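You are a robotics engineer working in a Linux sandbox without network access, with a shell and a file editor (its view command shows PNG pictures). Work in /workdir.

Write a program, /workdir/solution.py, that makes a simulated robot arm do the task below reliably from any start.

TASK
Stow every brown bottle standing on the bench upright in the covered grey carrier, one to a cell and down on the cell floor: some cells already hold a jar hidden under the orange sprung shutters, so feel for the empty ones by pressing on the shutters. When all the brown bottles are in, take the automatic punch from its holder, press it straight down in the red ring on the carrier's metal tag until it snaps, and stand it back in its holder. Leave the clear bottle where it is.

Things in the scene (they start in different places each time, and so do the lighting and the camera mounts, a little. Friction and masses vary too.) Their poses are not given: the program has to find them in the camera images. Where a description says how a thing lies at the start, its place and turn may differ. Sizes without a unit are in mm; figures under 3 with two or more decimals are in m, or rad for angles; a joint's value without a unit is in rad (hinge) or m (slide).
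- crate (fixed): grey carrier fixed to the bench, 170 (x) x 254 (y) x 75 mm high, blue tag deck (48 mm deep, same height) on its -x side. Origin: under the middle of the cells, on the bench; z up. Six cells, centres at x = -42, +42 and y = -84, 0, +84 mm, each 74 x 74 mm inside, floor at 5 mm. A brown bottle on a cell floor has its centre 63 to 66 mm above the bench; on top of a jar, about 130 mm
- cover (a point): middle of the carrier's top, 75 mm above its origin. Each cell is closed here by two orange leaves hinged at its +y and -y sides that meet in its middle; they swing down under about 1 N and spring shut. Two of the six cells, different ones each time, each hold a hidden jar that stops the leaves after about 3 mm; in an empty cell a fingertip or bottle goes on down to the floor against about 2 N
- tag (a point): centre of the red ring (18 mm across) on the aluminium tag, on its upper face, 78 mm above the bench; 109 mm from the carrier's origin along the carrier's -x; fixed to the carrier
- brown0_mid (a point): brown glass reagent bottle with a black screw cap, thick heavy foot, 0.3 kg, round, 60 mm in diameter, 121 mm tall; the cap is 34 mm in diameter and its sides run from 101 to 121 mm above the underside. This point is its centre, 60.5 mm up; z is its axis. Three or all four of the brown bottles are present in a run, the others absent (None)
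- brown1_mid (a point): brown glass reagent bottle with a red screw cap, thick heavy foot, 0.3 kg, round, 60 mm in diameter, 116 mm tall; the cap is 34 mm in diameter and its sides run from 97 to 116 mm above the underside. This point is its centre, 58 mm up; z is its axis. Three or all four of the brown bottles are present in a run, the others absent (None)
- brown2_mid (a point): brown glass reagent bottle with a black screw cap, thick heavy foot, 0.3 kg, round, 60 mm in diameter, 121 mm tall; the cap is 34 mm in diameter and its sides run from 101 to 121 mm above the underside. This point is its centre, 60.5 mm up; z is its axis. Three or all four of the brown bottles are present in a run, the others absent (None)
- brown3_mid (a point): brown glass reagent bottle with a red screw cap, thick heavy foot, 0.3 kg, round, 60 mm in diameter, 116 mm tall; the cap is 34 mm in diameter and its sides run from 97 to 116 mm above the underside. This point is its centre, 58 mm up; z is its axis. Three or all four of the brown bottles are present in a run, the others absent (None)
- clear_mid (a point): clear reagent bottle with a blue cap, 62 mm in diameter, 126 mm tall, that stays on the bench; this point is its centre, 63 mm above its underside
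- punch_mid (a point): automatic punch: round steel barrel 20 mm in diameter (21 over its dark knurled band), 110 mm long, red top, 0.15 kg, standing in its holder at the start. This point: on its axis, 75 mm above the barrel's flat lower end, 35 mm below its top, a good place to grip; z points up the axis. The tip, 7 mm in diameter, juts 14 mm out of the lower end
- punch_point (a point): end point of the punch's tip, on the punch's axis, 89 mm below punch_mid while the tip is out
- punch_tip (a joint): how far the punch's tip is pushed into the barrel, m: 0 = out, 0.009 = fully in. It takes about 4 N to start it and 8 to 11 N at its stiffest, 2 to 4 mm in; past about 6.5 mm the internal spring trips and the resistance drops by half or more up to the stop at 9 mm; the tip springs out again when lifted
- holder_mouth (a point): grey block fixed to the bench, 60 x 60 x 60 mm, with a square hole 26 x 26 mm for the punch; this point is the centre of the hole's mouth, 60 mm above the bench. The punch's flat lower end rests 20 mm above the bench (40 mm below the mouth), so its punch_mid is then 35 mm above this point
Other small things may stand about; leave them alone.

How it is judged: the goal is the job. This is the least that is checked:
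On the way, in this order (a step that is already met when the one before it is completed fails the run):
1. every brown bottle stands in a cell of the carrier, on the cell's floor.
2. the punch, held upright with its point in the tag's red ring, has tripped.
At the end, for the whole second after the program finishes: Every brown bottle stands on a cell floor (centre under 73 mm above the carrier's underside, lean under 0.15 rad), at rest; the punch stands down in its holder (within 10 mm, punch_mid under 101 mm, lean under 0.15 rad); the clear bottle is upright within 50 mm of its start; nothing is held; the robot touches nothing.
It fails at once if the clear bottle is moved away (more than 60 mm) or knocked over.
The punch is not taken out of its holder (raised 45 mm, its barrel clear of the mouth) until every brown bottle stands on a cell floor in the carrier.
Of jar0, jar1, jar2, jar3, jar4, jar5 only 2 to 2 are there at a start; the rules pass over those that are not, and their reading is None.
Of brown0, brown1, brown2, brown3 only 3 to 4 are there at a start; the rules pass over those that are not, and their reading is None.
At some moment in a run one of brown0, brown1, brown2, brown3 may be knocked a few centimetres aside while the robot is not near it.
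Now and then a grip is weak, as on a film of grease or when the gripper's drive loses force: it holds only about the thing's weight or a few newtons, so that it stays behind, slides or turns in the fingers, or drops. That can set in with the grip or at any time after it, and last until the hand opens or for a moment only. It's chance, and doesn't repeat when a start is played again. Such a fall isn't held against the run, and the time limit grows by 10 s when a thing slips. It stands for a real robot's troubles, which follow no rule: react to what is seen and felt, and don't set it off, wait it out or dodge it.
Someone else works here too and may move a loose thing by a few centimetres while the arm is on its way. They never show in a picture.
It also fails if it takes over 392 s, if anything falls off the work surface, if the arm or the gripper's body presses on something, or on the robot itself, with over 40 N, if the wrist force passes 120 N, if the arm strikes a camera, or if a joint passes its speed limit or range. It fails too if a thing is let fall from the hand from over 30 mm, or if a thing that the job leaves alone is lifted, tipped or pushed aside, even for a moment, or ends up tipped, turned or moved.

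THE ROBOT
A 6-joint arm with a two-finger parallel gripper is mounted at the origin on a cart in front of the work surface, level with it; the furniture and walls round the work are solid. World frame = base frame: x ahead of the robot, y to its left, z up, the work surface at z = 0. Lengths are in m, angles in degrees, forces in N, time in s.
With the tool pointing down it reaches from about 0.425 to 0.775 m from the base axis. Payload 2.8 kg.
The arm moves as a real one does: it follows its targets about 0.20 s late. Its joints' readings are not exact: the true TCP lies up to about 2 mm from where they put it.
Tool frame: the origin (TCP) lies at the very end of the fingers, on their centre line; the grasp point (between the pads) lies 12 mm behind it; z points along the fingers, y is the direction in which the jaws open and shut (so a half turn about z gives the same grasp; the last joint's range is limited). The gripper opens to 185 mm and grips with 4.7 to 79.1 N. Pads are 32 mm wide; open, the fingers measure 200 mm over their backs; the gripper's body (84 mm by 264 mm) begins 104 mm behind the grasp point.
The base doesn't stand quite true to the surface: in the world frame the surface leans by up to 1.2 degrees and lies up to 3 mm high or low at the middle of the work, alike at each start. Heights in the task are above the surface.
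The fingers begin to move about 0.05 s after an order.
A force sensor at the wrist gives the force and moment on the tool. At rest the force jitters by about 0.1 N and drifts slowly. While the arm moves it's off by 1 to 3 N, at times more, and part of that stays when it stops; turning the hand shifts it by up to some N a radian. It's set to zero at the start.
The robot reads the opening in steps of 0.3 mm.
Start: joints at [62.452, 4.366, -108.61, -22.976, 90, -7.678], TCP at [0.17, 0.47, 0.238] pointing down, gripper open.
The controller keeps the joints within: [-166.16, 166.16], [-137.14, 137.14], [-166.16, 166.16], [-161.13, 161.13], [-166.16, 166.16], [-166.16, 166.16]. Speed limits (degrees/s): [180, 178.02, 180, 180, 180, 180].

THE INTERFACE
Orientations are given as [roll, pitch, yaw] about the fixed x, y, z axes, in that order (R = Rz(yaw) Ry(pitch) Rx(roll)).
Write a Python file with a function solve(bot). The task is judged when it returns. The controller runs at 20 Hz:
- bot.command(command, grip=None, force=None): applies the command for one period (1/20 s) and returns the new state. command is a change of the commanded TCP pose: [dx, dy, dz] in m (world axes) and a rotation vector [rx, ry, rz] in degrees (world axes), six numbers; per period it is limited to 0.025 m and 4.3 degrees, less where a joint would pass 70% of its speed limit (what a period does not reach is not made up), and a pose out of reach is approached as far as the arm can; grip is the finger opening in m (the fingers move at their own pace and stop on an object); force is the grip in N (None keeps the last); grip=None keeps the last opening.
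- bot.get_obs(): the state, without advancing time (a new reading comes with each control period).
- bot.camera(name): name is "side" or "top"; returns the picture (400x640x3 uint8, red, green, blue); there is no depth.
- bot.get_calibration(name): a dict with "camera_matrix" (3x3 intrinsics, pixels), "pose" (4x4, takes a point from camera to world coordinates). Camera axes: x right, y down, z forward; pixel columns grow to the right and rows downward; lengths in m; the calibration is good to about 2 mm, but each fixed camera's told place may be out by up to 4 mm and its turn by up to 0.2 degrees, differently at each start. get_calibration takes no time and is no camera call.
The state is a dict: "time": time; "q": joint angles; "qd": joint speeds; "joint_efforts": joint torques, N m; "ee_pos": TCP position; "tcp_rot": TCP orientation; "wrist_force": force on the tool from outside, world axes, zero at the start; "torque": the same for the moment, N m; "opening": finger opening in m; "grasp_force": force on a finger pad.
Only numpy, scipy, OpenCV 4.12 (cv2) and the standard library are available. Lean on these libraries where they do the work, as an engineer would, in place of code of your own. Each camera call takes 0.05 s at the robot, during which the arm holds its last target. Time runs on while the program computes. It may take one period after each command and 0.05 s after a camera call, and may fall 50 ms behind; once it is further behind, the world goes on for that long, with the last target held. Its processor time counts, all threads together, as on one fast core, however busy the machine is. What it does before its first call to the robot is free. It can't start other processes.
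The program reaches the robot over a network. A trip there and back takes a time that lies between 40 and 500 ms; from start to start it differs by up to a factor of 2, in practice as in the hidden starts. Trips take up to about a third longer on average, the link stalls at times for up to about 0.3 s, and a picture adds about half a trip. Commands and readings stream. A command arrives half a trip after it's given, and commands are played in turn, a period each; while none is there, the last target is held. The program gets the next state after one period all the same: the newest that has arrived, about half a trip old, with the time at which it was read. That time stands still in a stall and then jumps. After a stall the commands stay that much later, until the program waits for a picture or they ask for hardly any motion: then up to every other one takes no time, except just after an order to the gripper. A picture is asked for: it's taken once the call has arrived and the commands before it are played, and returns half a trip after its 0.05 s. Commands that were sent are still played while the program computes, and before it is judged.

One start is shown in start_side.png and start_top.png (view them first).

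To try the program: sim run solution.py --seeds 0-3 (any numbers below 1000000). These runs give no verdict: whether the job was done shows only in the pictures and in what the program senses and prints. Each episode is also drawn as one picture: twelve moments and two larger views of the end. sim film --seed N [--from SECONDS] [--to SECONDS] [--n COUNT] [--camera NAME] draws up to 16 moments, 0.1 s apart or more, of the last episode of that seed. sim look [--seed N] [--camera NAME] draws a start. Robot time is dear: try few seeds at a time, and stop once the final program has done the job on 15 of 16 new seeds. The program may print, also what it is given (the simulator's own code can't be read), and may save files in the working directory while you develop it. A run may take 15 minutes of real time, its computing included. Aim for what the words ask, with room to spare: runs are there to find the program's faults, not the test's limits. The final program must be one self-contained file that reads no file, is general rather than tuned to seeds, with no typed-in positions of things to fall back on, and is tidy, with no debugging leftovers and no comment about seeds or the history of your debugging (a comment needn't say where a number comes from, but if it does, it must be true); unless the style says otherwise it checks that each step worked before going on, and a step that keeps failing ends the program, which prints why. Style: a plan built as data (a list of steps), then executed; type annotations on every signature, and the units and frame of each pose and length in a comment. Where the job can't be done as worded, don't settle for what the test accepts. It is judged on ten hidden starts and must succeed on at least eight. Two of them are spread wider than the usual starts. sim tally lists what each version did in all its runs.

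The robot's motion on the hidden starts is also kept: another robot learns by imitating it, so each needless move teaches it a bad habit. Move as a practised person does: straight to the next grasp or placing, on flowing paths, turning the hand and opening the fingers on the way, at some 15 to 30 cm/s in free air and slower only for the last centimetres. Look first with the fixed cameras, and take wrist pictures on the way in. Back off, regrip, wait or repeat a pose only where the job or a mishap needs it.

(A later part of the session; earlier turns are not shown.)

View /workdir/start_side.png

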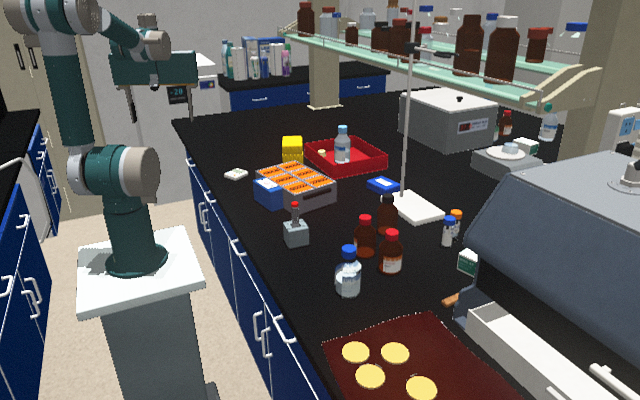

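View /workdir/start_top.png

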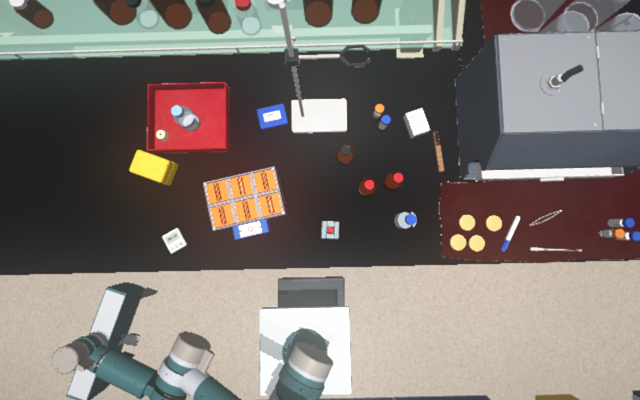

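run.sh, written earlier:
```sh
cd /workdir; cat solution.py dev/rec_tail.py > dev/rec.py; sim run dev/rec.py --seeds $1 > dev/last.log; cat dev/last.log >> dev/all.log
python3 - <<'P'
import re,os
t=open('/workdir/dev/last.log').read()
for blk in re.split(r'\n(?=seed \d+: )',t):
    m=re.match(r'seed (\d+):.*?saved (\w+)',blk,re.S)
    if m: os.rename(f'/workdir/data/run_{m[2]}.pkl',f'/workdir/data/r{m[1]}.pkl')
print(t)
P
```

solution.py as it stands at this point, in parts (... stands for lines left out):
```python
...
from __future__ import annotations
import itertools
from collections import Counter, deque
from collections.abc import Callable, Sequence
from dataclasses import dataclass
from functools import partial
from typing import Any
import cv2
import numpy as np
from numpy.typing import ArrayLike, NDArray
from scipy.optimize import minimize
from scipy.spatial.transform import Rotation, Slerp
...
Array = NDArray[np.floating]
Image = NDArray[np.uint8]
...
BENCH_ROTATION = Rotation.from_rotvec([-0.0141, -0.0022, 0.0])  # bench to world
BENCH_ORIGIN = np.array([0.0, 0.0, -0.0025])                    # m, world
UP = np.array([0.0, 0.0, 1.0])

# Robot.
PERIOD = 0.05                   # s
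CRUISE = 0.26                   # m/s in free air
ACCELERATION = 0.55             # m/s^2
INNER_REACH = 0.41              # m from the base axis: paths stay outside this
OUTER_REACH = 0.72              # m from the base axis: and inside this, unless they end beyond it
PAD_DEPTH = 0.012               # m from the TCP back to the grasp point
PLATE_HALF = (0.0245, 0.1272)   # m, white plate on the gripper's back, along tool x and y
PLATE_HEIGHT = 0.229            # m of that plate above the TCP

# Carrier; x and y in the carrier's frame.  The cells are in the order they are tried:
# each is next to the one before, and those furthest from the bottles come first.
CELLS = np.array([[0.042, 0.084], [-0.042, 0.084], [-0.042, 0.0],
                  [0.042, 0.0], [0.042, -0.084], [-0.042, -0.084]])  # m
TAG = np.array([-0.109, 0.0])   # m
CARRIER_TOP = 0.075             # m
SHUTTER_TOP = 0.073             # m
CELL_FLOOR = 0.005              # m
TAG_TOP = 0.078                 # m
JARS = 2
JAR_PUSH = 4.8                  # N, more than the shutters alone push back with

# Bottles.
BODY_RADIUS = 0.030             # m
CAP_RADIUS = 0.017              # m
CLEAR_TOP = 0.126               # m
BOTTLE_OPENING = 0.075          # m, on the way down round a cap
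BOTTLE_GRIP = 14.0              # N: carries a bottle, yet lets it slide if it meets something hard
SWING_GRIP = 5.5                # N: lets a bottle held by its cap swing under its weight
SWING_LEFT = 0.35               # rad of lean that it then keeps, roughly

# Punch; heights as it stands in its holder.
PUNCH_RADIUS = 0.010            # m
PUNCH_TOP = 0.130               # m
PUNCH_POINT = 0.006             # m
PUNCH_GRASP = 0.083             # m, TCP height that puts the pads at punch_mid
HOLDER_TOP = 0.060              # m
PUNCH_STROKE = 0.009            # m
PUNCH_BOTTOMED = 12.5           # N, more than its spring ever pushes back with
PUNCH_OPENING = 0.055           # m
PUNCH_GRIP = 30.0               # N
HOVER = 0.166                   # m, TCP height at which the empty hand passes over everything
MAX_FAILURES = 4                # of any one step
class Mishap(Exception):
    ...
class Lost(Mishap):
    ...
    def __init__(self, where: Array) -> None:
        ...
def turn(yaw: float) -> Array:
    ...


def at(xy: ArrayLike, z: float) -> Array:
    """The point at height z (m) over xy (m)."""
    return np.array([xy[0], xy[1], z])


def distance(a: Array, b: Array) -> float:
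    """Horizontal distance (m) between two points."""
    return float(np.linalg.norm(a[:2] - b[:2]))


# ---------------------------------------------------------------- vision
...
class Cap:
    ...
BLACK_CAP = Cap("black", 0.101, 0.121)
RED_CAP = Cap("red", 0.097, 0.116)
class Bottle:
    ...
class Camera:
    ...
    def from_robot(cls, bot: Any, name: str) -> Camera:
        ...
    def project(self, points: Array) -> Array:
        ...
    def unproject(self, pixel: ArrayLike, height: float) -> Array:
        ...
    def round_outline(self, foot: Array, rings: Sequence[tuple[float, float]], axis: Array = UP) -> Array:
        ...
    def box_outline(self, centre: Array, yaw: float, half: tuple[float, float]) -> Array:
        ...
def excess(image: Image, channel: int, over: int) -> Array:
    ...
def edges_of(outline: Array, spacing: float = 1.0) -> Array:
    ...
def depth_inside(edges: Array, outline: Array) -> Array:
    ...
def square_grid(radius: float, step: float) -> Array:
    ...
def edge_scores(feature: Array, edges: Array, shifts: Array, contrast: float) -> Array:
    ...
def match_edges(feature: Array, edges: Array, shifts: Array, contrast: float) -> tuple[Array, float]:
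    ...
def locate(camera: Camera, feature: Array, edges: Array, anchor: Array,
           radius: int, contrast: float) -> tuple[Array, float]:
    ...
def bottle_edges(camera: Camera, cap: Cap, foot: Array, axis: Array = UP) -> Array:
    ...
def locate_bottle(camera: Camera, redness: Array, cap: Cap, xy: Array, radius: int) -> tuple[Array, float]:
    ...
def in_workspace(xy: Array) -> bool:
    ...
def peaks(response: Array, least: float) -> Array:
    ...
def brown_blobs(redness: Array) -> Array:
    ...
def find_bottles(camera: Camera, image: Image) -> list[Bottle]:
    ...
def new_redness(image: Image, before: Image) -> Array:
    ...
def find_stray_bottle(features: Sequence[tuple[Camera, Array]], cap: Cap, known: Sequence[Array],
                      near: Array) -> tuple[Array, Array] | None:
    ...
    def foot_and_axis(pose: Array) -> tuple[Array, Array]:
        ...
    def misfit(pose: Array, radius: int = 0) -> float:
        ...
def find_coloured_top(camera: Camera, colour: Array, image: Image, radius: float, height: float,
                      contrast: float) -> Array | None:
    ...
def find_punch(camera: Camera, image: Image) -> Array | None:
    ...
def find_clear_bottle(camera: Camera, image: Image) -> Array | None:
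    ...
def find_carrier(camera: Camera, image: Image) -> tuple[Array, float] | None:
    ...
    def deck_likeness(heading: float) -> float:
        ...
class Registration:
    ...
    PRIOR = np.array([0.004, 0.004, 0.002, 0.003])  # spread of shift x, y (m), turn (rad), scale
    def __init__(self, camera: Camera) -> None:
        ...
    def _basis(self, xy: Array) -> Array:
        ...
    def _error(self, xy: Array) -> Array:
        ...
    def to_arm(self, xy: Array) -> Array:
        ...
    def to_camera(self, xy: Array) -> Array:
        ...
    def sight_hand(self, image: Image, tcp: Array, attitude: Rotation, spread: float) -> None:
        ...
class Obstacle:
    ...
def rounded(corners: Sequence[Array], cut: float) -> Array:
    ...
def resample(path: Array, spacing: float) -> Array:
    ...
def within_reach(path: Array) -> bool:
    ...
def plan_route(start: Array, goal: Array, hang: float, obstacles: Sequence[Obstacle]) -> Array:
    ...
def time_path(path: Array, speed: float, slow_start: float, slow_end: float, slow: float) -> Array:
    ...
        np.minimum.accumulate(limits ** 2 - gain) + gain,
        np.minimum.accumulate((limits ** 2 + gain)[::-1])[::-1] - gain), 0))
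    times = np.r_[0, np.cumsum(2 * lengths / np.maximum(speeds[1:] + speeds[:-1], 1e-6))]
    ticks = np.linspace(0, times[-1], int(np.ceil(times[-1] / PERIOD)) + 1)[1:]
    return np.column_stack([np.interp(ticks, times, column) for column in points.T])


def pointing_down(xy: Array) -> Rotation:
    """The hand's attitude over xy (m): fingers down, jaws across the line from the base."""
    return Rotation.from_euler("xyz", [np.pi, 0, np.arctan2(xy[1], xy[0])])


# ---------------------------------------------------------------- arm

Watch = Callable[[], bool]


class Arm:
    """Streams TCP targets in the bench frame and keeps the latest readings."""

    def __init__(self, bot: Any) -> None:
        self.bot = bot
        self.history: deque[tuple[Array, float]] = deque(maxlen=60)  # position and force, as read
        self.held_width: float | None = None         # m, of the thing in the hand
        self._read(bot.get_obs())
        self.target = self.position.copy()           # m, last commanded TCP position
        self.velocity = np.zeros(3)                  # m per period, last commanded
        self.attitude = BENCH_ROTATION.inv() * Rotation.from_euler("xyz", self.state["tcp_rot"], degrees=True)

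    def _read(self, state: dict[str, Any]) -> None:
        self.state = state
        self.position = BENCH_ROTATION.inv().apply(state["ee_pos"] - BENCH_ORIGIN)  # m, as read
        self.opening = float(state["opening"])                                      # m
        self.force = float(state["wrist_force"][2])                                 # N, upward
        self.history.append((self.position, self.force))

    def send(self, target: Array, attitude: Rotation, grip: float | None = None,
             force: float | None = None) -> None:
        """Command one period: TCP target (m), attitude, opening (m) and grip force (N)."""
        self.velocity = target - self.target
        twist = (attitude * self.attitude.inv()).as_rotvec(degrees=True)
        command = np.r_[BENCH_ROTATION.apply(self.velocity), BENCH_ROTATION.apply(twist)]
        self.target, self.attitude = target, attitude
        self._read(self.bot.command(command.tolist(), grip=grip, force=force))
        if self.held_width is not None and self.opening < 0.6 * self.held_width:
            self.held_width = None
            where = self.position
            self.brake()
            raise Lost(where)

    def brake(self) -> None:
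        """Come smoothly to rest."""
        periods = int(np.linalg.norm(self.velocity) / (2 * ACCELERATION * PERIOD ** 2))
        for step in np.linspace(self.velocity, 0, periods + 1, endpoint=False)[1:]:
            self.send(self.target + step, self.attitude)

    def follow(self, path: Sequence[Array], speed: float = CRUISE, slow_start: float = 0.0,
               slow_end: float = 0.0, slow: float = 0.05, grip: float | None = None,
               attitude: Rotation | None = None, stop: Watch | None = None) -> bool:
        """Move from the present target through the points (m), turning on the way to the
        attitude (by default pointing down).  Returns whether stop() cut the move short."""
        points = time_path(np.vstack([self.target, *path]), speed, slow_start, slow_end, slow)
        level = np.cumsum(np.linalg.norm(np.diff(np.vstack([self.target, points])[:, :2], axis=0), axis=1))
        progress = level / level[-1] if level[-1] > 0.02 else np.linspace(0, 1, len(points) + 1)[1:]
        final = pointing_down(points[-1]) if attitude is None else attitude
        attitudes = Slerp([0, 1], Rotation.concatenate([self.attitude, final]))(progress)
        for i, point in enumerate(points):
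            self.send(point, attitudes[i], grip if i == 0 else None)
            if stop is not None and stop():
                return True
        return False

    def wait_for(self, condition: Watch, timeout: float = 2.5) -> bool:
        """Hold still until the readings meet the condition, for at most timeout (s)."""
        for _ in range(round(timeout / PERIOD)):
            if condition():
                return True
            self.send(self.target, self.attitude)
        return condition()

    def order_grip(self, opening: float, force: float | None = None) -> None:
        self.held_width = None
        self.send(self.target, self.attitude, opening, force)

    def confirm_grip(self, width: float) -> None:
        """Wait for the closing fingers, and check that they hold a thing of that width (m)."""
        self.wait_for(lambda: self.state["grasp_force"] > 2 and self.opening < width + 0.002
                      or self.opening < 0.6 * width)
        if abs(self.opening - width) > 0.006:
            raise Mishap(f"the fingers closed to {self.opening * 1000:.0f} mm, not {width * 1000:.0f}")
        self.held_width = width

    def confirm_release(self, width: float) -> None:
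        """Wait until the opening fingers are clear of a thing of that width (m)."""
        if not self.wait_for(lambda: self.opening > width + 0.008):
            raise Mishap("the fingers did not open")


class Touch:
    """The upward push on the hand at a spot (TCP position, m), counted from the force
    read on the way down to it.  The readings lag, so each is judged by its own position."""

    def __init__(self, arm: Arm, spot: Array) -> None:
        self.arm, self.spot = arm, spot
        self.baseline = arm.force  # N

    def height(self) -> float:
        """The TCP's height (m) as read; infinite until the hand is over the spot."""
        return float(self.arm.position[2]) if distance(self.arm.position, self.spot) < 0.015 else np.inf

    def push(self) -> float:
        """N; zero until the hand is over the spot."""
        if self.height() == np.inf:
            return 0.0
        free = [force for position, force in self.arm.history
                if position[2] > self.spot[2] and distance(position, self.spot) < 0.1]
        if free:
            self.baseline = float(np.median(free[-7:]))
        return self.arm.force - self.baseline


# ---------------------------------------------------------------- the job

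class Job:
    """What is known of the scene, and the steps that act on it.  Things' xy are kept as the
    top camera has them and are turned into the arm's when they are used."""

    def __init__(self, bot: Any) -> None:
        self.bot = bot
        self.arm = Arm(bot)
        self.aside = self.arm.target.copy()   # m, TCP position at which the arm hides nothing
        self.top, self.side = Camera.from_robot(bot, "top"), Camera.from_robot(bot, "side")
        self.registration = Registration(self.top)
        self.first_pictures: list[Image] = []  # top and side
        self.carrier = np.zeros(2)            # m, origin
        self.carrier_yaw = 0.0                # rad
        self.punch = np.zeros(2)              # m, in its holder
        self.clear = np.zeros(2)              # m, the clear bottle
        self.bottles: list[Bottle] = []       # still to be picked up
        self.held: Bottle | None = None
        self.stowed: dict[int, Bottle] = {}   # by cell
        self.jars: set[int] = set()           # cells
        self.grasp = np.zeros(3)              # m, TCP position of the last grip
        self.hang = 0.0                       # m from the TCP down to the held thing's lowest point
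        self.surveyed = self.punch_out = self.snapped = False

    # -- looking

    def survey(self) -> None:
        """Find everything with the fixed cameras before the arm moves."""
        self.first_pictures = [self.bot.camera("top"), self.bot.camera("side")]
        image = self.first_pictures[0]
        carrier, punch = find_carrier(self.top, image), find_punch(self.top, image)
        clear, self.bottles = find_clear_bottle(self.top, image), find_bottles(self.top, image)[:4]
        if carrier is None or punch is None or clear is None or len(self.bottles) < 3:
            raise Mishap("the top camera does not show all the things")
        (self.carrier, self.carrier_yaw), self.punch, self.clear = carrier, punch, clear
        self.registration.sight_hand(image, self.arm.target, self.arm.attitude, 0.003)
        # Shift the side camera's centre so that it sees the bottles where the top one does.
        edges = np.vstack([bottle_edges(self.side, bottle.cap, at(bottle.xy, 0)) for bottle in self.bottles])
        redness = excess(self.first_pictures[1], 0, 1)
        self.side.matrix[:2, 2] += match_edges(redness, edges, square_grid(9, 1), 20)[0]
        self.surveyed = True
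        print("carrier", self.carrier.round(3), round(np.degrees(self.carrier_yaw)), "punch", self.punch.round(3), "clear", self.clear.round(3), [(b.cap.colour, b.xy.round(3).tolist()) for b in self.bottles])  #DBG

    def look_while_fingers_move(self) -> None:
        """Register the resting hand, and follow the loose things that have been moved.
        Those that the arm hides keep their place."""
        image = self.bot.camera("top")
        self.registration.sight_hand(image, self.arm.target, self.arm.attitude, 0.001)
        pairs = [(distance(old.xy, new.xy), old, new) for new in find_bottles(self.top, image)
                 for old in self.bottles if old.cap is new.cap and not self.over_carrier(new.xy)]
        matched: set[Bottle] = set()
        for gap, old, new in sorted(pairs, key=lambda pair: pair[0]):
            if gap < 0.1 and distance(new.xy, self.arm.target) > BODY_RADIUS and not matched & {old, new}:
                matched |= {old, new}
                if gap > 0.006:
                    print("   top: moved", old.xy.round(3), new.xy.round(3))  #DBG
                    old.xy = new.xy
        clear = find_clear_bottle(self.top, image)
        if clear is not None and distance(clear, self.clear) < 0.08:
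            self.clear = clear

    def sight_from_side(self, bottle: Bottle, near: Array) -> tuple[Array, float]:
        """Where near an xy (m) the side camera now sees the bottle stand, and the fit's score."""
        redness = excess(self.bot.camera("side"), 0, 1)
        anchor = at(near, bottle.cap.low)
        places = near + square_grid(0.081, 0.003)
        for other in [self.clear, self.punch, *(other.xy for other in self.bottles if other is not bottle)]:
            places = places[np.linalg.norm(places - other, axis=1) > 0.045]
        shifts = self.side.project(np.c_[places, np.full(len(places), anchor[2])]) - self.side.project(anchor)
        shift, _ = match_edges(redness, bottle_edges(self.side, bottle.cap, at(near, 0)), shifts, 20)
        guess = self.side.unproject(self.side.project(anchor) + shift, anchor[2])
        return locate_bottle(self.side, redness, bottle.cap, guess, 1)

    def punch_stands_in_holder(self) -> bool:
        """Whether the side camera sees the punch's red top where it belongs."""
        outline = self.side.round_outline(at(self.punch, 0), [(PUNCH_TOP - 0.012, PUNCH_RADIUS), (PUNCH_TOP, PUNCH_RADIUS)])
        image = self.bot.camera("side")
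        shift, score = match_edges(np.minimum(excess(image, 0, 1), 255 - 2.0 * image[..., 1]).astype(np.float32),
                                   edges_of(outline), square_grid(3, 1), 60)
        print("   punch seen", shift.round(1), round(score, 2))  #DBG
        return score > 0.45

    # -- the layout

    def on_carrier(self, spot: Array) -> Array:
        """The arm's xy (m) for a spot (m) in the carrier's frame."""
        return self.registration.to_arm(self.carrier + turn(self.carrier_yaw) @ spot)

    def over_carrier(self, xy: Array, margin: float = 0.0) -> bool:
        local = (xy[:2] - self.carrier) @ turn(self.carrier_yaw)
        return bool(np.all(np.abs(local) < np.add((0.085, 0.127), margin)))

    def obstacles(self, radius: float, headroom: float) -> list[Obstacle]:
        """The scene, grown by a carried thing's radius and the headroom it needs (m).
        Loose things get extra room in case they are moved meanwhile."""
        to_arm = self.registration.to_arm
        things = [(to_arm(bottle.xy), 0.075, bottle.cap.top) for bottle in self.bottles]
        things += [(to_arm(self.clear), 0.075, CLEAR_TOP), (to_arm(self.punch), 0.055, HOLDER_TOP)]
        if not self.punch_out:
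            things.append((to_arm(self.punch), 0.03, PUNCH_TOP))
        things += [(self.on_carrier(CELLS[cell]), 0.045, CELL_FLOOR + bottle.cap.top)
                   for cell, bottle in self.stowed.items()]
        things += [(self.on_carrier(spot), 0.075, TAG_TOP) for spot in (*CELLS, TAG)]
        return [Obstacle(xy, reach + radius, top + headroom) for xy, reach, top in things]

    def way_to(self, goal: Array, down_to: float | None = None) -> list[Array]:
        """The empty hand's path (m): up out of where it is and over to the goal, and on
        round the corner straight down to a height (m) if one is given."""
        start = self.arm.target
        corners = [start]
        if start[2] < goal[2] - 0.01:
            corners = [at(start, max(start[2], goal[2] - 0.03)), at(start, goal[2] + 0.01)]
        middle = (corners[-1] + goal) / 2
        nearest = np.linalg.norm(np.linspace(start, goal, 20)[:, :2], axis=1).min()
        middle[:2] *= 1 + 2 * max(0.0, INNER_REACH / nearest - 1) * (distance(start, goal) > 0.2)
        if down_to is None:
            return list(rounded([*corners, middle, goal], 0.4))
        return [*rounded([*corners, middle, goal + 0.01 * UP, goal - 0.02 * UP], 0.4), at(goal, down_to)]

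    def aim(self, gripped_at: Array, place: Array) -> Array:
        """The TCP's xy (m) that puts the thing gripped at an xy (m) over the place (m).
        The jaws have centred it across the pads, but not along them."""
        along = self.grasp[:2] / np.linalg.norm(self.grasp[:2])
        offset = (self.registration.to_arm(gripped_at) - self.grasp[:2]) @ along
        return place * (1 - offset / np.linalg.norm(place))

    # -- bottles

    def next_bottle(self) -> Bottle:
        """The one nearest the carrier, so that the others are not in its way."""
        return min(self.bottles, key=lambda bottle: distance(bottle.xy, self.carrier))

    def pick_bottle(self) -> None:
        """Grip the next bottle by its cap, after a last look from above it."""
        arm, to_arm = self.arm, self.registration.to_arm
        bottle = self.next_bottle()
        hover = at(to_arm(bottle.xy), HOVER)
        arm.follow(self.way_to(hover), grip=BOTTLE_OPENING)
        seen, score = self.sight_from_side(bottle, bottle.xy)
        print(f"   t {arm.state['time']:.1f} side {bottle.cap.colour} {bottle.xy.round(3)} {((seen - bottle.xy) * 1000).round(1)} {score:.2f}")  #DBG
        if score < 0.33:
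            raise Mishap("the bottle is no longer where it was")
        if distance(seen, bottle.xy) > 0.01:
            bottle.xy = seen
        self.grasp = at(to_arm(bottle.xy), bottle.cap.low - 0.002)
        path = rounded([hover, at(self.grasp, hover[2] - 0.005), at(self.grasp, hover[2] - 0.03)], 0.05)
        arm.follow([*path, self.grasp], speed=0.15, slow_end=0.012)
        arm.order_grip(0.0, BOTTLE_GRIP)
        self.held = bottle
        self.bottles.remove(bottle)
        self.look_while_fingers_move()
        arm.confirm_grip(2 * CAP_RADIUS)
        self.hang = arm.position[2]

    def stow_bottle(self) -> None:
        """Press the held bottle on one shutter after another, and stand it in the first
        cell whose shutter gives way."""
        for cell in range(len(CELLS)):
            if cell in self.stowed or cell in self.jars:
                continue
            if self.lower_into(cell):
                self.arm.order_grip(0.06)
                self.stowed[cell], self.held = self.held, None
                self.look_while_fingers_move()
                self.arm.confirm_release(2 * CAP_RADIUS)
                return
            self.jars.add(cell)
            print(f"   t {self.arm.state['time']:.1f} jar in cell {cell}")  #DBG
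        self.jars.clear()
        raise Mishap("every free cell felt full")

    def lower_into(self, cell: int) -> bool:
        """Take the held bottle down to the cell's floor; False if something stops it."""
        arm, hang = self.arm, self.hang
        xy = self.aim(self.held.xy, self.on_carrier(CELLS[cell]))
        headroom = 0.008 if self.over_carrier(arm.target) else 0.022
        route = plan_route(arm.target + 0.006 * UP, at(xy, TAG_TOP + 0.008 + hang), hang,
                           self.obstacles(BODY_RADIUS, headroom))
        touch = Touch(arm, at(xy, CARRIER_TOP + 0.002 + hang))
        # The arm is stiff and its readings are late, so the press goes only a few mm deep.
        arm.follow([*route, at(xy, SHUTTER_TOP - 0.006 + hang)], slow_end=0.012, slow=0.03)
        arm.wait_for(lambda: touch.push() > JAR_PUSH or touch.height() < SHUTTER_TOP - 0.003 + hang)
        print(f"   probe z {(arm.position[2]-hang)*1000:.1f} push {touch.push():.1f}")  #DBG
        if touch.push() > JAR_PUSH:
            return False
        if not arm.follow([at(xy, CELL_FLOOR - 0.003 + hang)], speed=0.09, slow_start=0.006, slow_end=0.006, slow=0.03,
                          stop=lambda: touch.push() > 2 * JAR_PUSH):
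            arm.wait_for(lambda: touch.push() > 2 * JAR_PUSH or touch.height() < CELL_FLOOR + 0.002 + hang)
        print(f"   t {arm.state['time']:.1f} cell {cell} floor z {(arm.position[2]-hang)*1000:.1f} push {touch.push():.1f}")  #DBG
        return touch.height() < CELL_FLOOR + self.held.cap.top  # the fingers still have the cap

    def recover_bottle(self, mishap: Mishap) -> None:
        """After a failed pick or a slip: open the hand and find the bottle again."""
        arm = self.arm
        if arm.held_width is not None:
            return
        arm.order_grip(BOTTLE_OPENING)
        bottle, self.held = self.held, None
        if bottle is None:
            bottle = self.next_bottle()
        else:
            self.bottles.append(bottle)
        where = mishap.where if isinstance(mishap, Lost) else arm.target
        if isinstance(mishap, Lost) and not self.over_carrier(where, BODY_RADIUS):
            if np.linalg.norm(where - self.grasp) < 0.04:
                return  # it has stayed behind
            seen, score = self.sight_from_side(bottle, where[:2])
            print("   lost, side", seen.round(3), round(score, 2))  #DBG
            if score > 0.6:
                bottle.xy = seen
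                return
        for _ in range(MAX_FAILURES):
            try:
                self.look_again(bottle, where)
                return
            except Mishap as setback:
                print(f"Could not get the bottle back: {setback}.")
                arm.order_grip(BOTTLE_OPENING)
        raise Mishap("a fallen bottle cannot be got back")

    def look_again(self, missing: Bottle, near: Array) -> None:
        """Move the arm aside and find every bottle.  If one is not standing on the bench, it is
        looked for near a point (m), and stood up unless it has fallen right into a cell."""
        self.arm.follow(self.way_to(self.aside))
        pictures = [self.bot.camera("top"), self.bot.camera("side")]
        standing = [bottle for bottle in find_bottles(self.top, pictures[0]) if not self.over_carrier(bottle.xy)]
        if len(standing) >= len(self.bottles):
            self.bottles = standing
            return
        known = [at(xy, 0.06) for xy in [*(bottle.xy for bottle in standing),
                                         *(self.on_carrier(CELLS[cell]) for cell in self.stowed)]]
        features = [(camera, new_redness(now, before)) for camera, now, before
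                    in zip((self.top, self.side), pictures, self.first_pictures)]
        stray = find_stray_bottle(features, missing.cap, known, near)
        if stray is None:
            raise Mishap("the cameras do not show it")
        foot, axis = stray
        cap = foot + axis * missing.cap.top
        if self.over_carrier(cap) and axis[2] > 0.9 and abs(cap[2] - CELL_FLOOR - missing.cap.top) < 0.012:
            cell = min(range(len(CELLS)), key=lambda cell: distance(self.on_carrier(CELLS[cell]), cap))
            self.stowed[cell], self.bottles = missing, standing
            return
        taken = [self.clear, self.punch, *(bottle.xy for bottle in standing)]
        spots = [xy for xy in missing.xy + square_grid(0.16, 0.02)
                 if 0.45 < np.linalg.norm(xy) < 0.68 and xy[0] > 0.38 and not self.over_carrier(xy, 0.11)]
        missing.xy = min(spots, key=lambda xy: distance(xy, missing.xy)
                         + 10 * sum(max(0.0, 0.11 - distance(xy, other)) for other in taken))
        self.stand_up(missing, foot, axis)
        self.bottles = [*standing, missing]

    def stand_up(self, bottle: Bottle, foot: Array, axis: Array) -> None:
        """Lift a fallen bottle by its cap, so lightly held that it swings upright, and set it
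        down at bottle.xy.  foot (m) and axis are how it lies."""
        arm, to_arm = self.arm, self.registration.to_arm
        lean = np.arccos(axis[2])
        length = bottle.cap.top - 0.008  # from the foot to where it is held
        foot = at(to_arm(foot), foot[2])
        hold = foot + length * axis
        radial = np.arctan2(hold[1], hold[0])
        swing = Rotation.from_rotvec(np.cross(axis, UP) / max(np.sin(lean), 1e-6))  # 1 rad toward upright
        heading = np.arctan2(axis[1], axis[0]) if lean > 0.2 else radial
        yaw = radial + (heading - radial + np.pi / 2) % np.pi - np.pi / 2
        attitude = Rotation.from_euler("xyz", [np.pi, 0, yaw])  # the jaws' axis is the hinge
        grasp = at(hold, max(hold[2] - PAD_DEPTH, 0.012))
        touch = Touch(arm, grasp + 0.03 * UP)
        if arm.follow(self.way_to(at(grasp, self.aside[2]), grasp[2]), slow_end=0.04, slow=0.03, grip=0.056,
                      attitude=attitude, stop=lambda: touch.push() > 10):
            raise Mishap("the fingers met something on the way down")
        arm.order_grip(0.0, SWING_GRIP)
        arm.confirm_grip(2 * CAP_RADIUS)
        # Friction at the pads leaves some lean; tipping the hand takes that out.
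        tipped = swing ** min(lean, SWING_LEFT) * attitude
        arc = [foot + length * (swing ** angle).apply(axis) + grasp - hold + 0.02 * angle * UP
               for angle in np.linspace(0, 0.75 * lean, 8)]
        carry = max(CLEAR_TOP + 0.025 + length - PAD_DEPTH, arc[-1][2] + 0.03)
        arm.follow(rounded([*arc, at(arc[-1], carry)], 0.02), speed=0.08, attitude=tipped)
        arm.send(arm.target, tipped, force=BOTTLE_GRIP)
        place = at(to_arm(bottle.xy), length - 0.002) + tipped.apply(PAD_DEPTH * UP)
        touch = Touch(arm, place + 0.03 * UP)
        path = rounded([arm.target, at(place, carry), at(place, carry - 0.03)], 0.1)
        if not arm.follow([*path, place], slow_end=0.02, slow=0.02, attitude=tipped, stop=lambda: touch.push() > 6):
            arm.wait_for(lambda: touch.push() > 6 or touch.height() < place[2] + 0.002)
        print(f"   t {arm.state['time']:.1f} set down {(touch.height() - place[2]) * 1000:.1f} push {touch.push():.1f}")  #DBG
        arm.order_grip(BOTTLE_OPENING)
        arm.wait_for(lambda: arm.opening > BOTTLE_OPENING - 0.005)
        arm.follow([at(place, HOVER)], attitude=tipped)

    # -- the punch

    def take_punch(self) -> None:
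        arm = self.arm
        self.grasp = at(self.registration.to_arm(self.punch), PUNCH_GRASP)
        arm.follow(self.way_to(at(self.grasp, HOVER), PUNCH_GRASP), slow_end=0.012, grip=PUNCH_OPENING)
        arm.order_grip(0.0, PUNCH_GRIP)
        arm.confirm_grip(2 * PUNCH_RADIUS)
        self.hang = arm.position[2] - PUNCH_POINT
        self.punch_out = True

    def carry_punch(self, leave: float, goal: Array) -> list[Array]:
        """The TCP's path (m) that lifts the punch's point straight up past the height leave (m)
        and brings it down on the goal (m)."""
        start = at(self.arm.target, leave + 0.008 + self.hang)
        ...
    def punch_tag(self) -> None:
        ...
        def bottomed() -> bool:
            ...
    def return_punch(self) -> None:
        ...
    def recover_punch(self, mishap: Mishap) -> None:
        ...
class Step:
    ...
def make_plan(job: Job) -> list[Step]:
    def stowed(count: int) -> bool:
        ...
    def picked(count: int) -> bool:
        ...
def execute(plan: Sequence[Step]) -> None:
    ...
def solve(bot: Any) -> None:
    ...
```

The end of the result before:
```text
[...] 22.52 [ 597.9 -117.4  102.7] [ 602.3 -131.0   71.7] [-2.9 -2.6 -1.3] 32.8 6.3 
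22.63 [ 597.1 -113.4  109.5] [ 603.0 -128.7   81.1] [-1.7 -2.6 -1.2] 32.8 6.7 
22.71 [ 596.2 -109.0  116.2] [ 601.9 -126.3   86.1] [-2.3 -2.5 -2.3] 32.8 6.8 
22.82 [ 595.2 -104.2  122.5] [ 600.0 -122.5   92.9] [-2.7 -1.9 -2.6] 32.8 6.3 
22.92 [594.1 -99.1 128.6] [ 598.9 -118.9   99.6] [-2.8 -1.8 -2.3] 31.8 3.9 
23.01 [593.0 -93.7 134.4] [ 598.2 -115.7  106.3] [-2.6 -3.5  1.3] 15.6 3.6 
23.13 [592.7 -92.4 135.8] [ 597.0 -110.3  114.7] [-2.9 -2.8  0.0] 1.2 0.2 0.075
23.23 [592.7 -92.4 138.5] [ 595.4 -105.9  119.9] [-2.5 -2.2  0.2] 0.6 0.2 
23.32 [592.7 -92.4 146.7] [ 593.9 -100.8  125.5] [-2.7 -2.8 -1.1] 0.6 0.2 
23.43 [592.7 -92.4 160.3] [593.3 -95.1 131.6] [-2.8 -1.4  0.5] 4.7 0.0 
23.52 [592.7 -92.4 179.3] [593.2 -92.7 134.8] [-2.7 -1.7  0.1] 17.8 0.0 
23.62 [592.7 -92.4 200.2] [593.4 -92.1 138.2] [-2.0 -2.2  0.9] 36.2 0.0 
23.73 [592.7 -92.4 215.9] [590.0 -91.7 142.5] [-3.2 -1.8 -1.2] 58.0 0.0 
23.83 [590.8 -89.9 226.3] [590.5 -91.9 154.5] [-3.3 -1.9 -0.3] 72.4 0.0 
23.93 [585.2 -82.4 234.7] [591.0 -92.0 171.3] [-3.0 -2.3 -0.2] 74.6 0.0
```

```bash
cd /workdir; python3 - <<'E'
exec(open('/workdir/dev/ed.py').read())
between("    def stand_up","    # -- the punch",'''    def stand_up(self, bottle: Bottle, foot: Array, axis: Array) -> None:
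        """Lift a fallen bottle by its cap, turn it upright and set it down at bottle.xy.
        foot (m) and axis are how it lies."""
        arm, to_arm = self.arm, self.registration.to_arm
        lean = np.arccos(axis[2])
        length = bottle.cap.top - 0.009  # m from the foot to where it is held
        foot = at(to_arm(foot), foot[2])
        hold = foot + length * axis
        heading = azimuth(axis) if lean > 0.1 else azimuth(hold) + np.pi / 2
        yaw = nearest_half_turn(heading, azimuth(hold))  # the jaws close across the lean
        grasp = at(hold, max(hold[2] - PAD_DEPTH, 0.012))
        lifted = at(grasp, CLEAR_TOP + 0.02 + length - PAD_DEPTH)
        if not within_reach(np.array([grasp, lifted])):
            raise Mishap("it is out of reach")
        touch = Touch(arm, grasp + 0.03 * UP)
        if arm.follow(self.way_to(lifted, grasp[2]), slow_end=0.04, slow=0.03, grip=0.056,
                      attitude=pointing_down(yaw), stop=lambda: touch.push() > 10):
            raise Mishap("the fingers met something on the way down")
        arm.order_grip(0.0, HINGE_GRIP if lean > MOST_TILT else FIRM_GRIP)
        arm.confirm_grip(2 * CAP_RADIUS)
        if lean > MOST_TILT:  # raise the cap about the foot first, the light grip acting as a hinge
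            arc = [grasp - hold + foot + length * at(np.sin(angle) * turn(heading)[:, 0], np.cos(angle))
                   for angle in np.linspace(lean, MOST_TILT, 8)]
            arm.follow(arc, speed=0.06, attitude=arm.attitude)
            arm.send(arm.target, arm.attitude, force=FIRM_GRIP)
            lean = MOST_TILT
        # The wrist has room to tilt sideways only, so the lean is turned that way first.
        xy = to_arm(bottle.xy)
        sideways = nearest_half_turn(azimuth(xy) + np.pi / 2, heading)
        sideways -= 2 * np.pi * round((sideways - heading) / (2 * np.pi))
        carried = pointing_down(yaw + sideways - heading)
        upright = Rotation.from_rotvec(lean * at(turn(sideways) @ (0, -1), 0)) * carried
        place = at(xy, length - 0.002) + upright.apply(PAD_DEPTH * UP)
        over = at(place, lifted[2])
        arm.follow(rounded([arm.target, at(arm.target, over[2]), over], 0.03), speed=0.15,
                   slow_start=0.02, attitude=carried)
        arm.follow([over - 0.01 * UP], attitude=upright)
        touch = Touch(arm, place + 0.03 * UP)
        if not arm.follow([place], speed=0.15, slow_end=0.02, slow=0.02, attitude=upright,
                          stop=lambda: touch.push() > 6):
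            arm.wait_for(lambda: touch.push() > 6 or touch.height() < place[2] + 0.002)
        print(f"   t {arm.state['time']:.1f} set down {(touch.height() - place[2]) * 1000:.1f} push {touch.push():.1f}")  #DBG
        arm.order_grip(BOTTLE_OPENING)
        arm.wait_for(lambda: arm.opening > BOTTLE_OPENING - 0.005)
        arm.follow([at(place, HOVER + 0.01)], attitude=upright)

''')
rep("        sideways -= 2 * np.pi * round((sideways - heading) / (2 * np.pi))\n","")
between("SWING_GRIP =","\n# Punch;",'''HINGE_GRIP = 5.5                # N: lets a lying bottle's cap turn between the pads
FIRM_GRIP = 40.0                # N: holds a leaning bottle by its cap without its turning
''')
rep("PAD_DEPTH = ","TURN_RATE = 1.0                 # rad/s of the hand\nMOST_TILT = 0.9                 # rad that the hand is ever tilted from pointing down\nPAD_DEPTH = ")
between("def pointing_down","\n\n# ---------------------------------------------------------------- arm",'''def pointing_down(yaw: float) -> Rotation:
    """The hand's attitude with the fingers down and the jaws closing across the yaw (rad)."""
    return Rotation.from_euler("xyz", [np.pi, 0, yaw])
''')
rep("def distance(",'''def azimuth(xy: Array) -> float:
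    """The direction (rad) of a vector about z."""
    return float(np.arctan2(xy[1], xy[0]))


def nearest_half_turn(angle: float, to: float) -> float:
    """The angle (rad), give or take half turns, that is nearest to another."""
    return to + (angle - to + np.pi / 2) % np.pi - np.pi / 2


def distance(''')
between("        level = np.cumsum","        for i, point in enumerate(points)",'''        points = np.vstack([self.target, points])
        level = np.r_[0, np.cumsum(np.linalg.norm(np.diff(points[:, :2], axis=0), axis=1))]
        progress = level / level[-1] if level[-1] > 0.05 else (1 - np.cos(np.linspace(0, np.pi, len(points)))) / 2
        final = pointing_down(azimuth(points[-1])) if attitude is None else attitude
        fastest = np.diff(progress).max() * (final * self.attitude.inv()).magnitude() / PERIOD  # rad/s
        periods = len(points) - 1
        ticks = np.linspace(0, periods, int(np.ceil(periods * max(1.0, fastest / TURN_RATE))) + 1)[1:]
        *columns, progress = (np.interp(ticks, np.arange(periods + 1), column) for column in (*points.T, progress))
        points = np.column_stack(columns)
        attitudes = Slerp([0, 1], Rotation.concatenate([self.attitude, final]))(progress)
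''')
rep("attitude (by default pointing down).","attitude (by default: down, jaws across the line from the base).\n       ")
rep("if 0.45 < np.linalg.norm(xy) < 0.68 and xy[0] > 0.38 and not","if 0.48 < np.linalg.norm(xy) < 0.64 and abs(azimuth(xy)) < 0.55 and not")
rep("missing.xy + square_grid(0.16, 0.02)","missing.xy + square_grid(0.3, 0.02)")
save()
E
for p in "7 1:36" "8 1:27" "9 1:42"; do bash dev/run.sh $p | grep -v "hand \|probe\|drawn\|saved\|1 run"; done
```

```text
seed 7: ran (81.44 s, 2.31 s of it while the program computed)
  peaks (forces smoothed over 0.04 s; joint_speed as a share of its limit): {'wrist_N': 27.74, 'joint_speed': 0.34}; upsets: ['brown2 knocked at 34.6 s']
  printed:
    carrier [0.618 0.117] 353 punch [ 0.512 -0.147] clear [ 0.576 -0.371] [('red', [0.589, -0.276]), ('red', [0.385, -0.425]), ('black', [0.491, -0.251])]
       t 4.2 side black [ 0.491 -0.251] [ 1.7 -0.6] 0.51
       TEST DROP at [0.592 0.003 0.248]
    Could not stow bottle 1: it slipped out of the fingers near [0.623 0.075 0.237].
       stray -0.58 [ 0.593 -0.113  0.03   1.469  0.699]
       t 30.9 set down 8.1 push 8.4
       t 35.8 side red [ 0.589 -0.276] [-1.3 -0.9] 0.72
       t 41.1 jar in cell 0
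       t 44.6 cell 1 floor z 5.6 push 0.3
       top: moved [ 0.471 -0.251] [ 0.405 -0.313]
       t 48.0 side black [ 0.405 -0.313] [ 1.8 -1.1] 0.54
       t 53.2 jar in cell 2
       t 56.6 cell 3 floor z 5.8 push 0.5
       t 60.2 side red [ 0.385 -0.425] [-0.6  0.6] 0.81
       t 67.1 cell 4 floor z 5.9 push -0.5
       t 74.0 pressed z 68.4 push 13.8
       t 77.8 holder z 6.6 push 7.6
       punch seen [0.9 0.3] 0.75
    The bottles are stowed, the tag is punched and the punch is back in its holder.

seed 8: ran (70.79 s, 2.27 s of it while the program computed)
  peaks (forces smoothed over 0.04 s; joint_speed as a share of its limit): {'wrist_N': 16.86, 'joint_speed': 0.35}; upsets: ['brown0 was moved 16 mm at 3.5 s', 'brown3 knocked at 17.2 s']
  printed:
    carrier [0.65  0.153] 7 punch [0.45 0.02] clear [ 0.549 -0.228] [('red', [0.648, -0.243]), ('black', [0.559, -0.058]), ('black', [0.535, -0.343])]
       t 3.5 side black [ 0.559 -0.058] [ 9.7 12.5] 0.72
       TEST DROP at [0.629 0.113 0.232]
    Could not stow bottle 1: it slipped out of the fingers near [0.658 0.184 0.226].
       stray -0.59 [0.62  0.042 0.107 0.773 0.079]
       t 24.8 set down 5.4 push 7.4
       t 28.8 side black [ 0.569 -0.106] [ 1.2 -6.6] 0.56
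       top: moved [ 0.648 -0.243] [ 0.654 -0.168]
       t 35.0 cell 0 floor z 5.4 push 0.2
       t 37.8 side red [ 0.654 -0.168] [-2.5  0.8] 0.72
       t 42.7 jar in cell 1
       t 45.7 cell 2 floor z 6.8 push -0.3
       t 48.8 side black [ 0.535 -0.343] [1.1 0.8] 0.75
       t 54.8 jar in cell 3
       t 58.0 cell 4 floor z 6.5 push -0.2
       t 64.3 pressed z 68.3 push 13.8
       t 67.4 holder z 6.6 push 8.4
       punch seen [ 0.1 -0.1] 0.82
    The bottles are stowed, the tag is punched and the punch is back in its holder.

seed 9: ran (50.63 s, 6.75 s of it while the program computed)
  peaks (forces smoothed over 0.04 s; joint_speed as a share of its limit): {'wrist_N': 11.56, 'joint_speed': 0.26}; upsets: ['brown0 was moved 22 mm at 5.0 s', 'brown3 knocked at 43.3 s']
  printed:
    carrier [0.598 0.188] 7 punch [ 0.597 -0.032] clear [ 0.689 -0.158] [('red', [0.648, -0.316]), ('red', [0.536, -0.159]), ('black', [0.507, -0.307]), ('black', [0.398, -0.254])]
       t 3.8 side red [ 0.536 -0.159] [0.5 1.9] 0.84
       TEST DROP at [0.609 0.253 0.217]
    Could not stow bottle 1: it slipped out of the fingers near [0.627 0.272 0.189].
       stray -0.5 [ 0.623  0.295  0.109  0.758 -0.323]
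    Could not get the bottle back: the fingers closed to 17 mm, not 34.
       stray -0.52 [ 0.622  0.294  0.109  0.761 -0.293]
    Could not get the bottle back: the fingers closed to 20 mm, not 34.
       stray -0.48 [ 0.631  0.298  0.111  0.688 -0.076]
    Could not get the bottle back: the fingers closed to 11 mm, not 34.
       stray -0.49 [ 0.62   0.295  0.107  0.758 -0.389]
    Could not get the bottle back: the fingers closed to 20 mm, not 34.
    Stopping: a fallen bottle cannot be got back.
```

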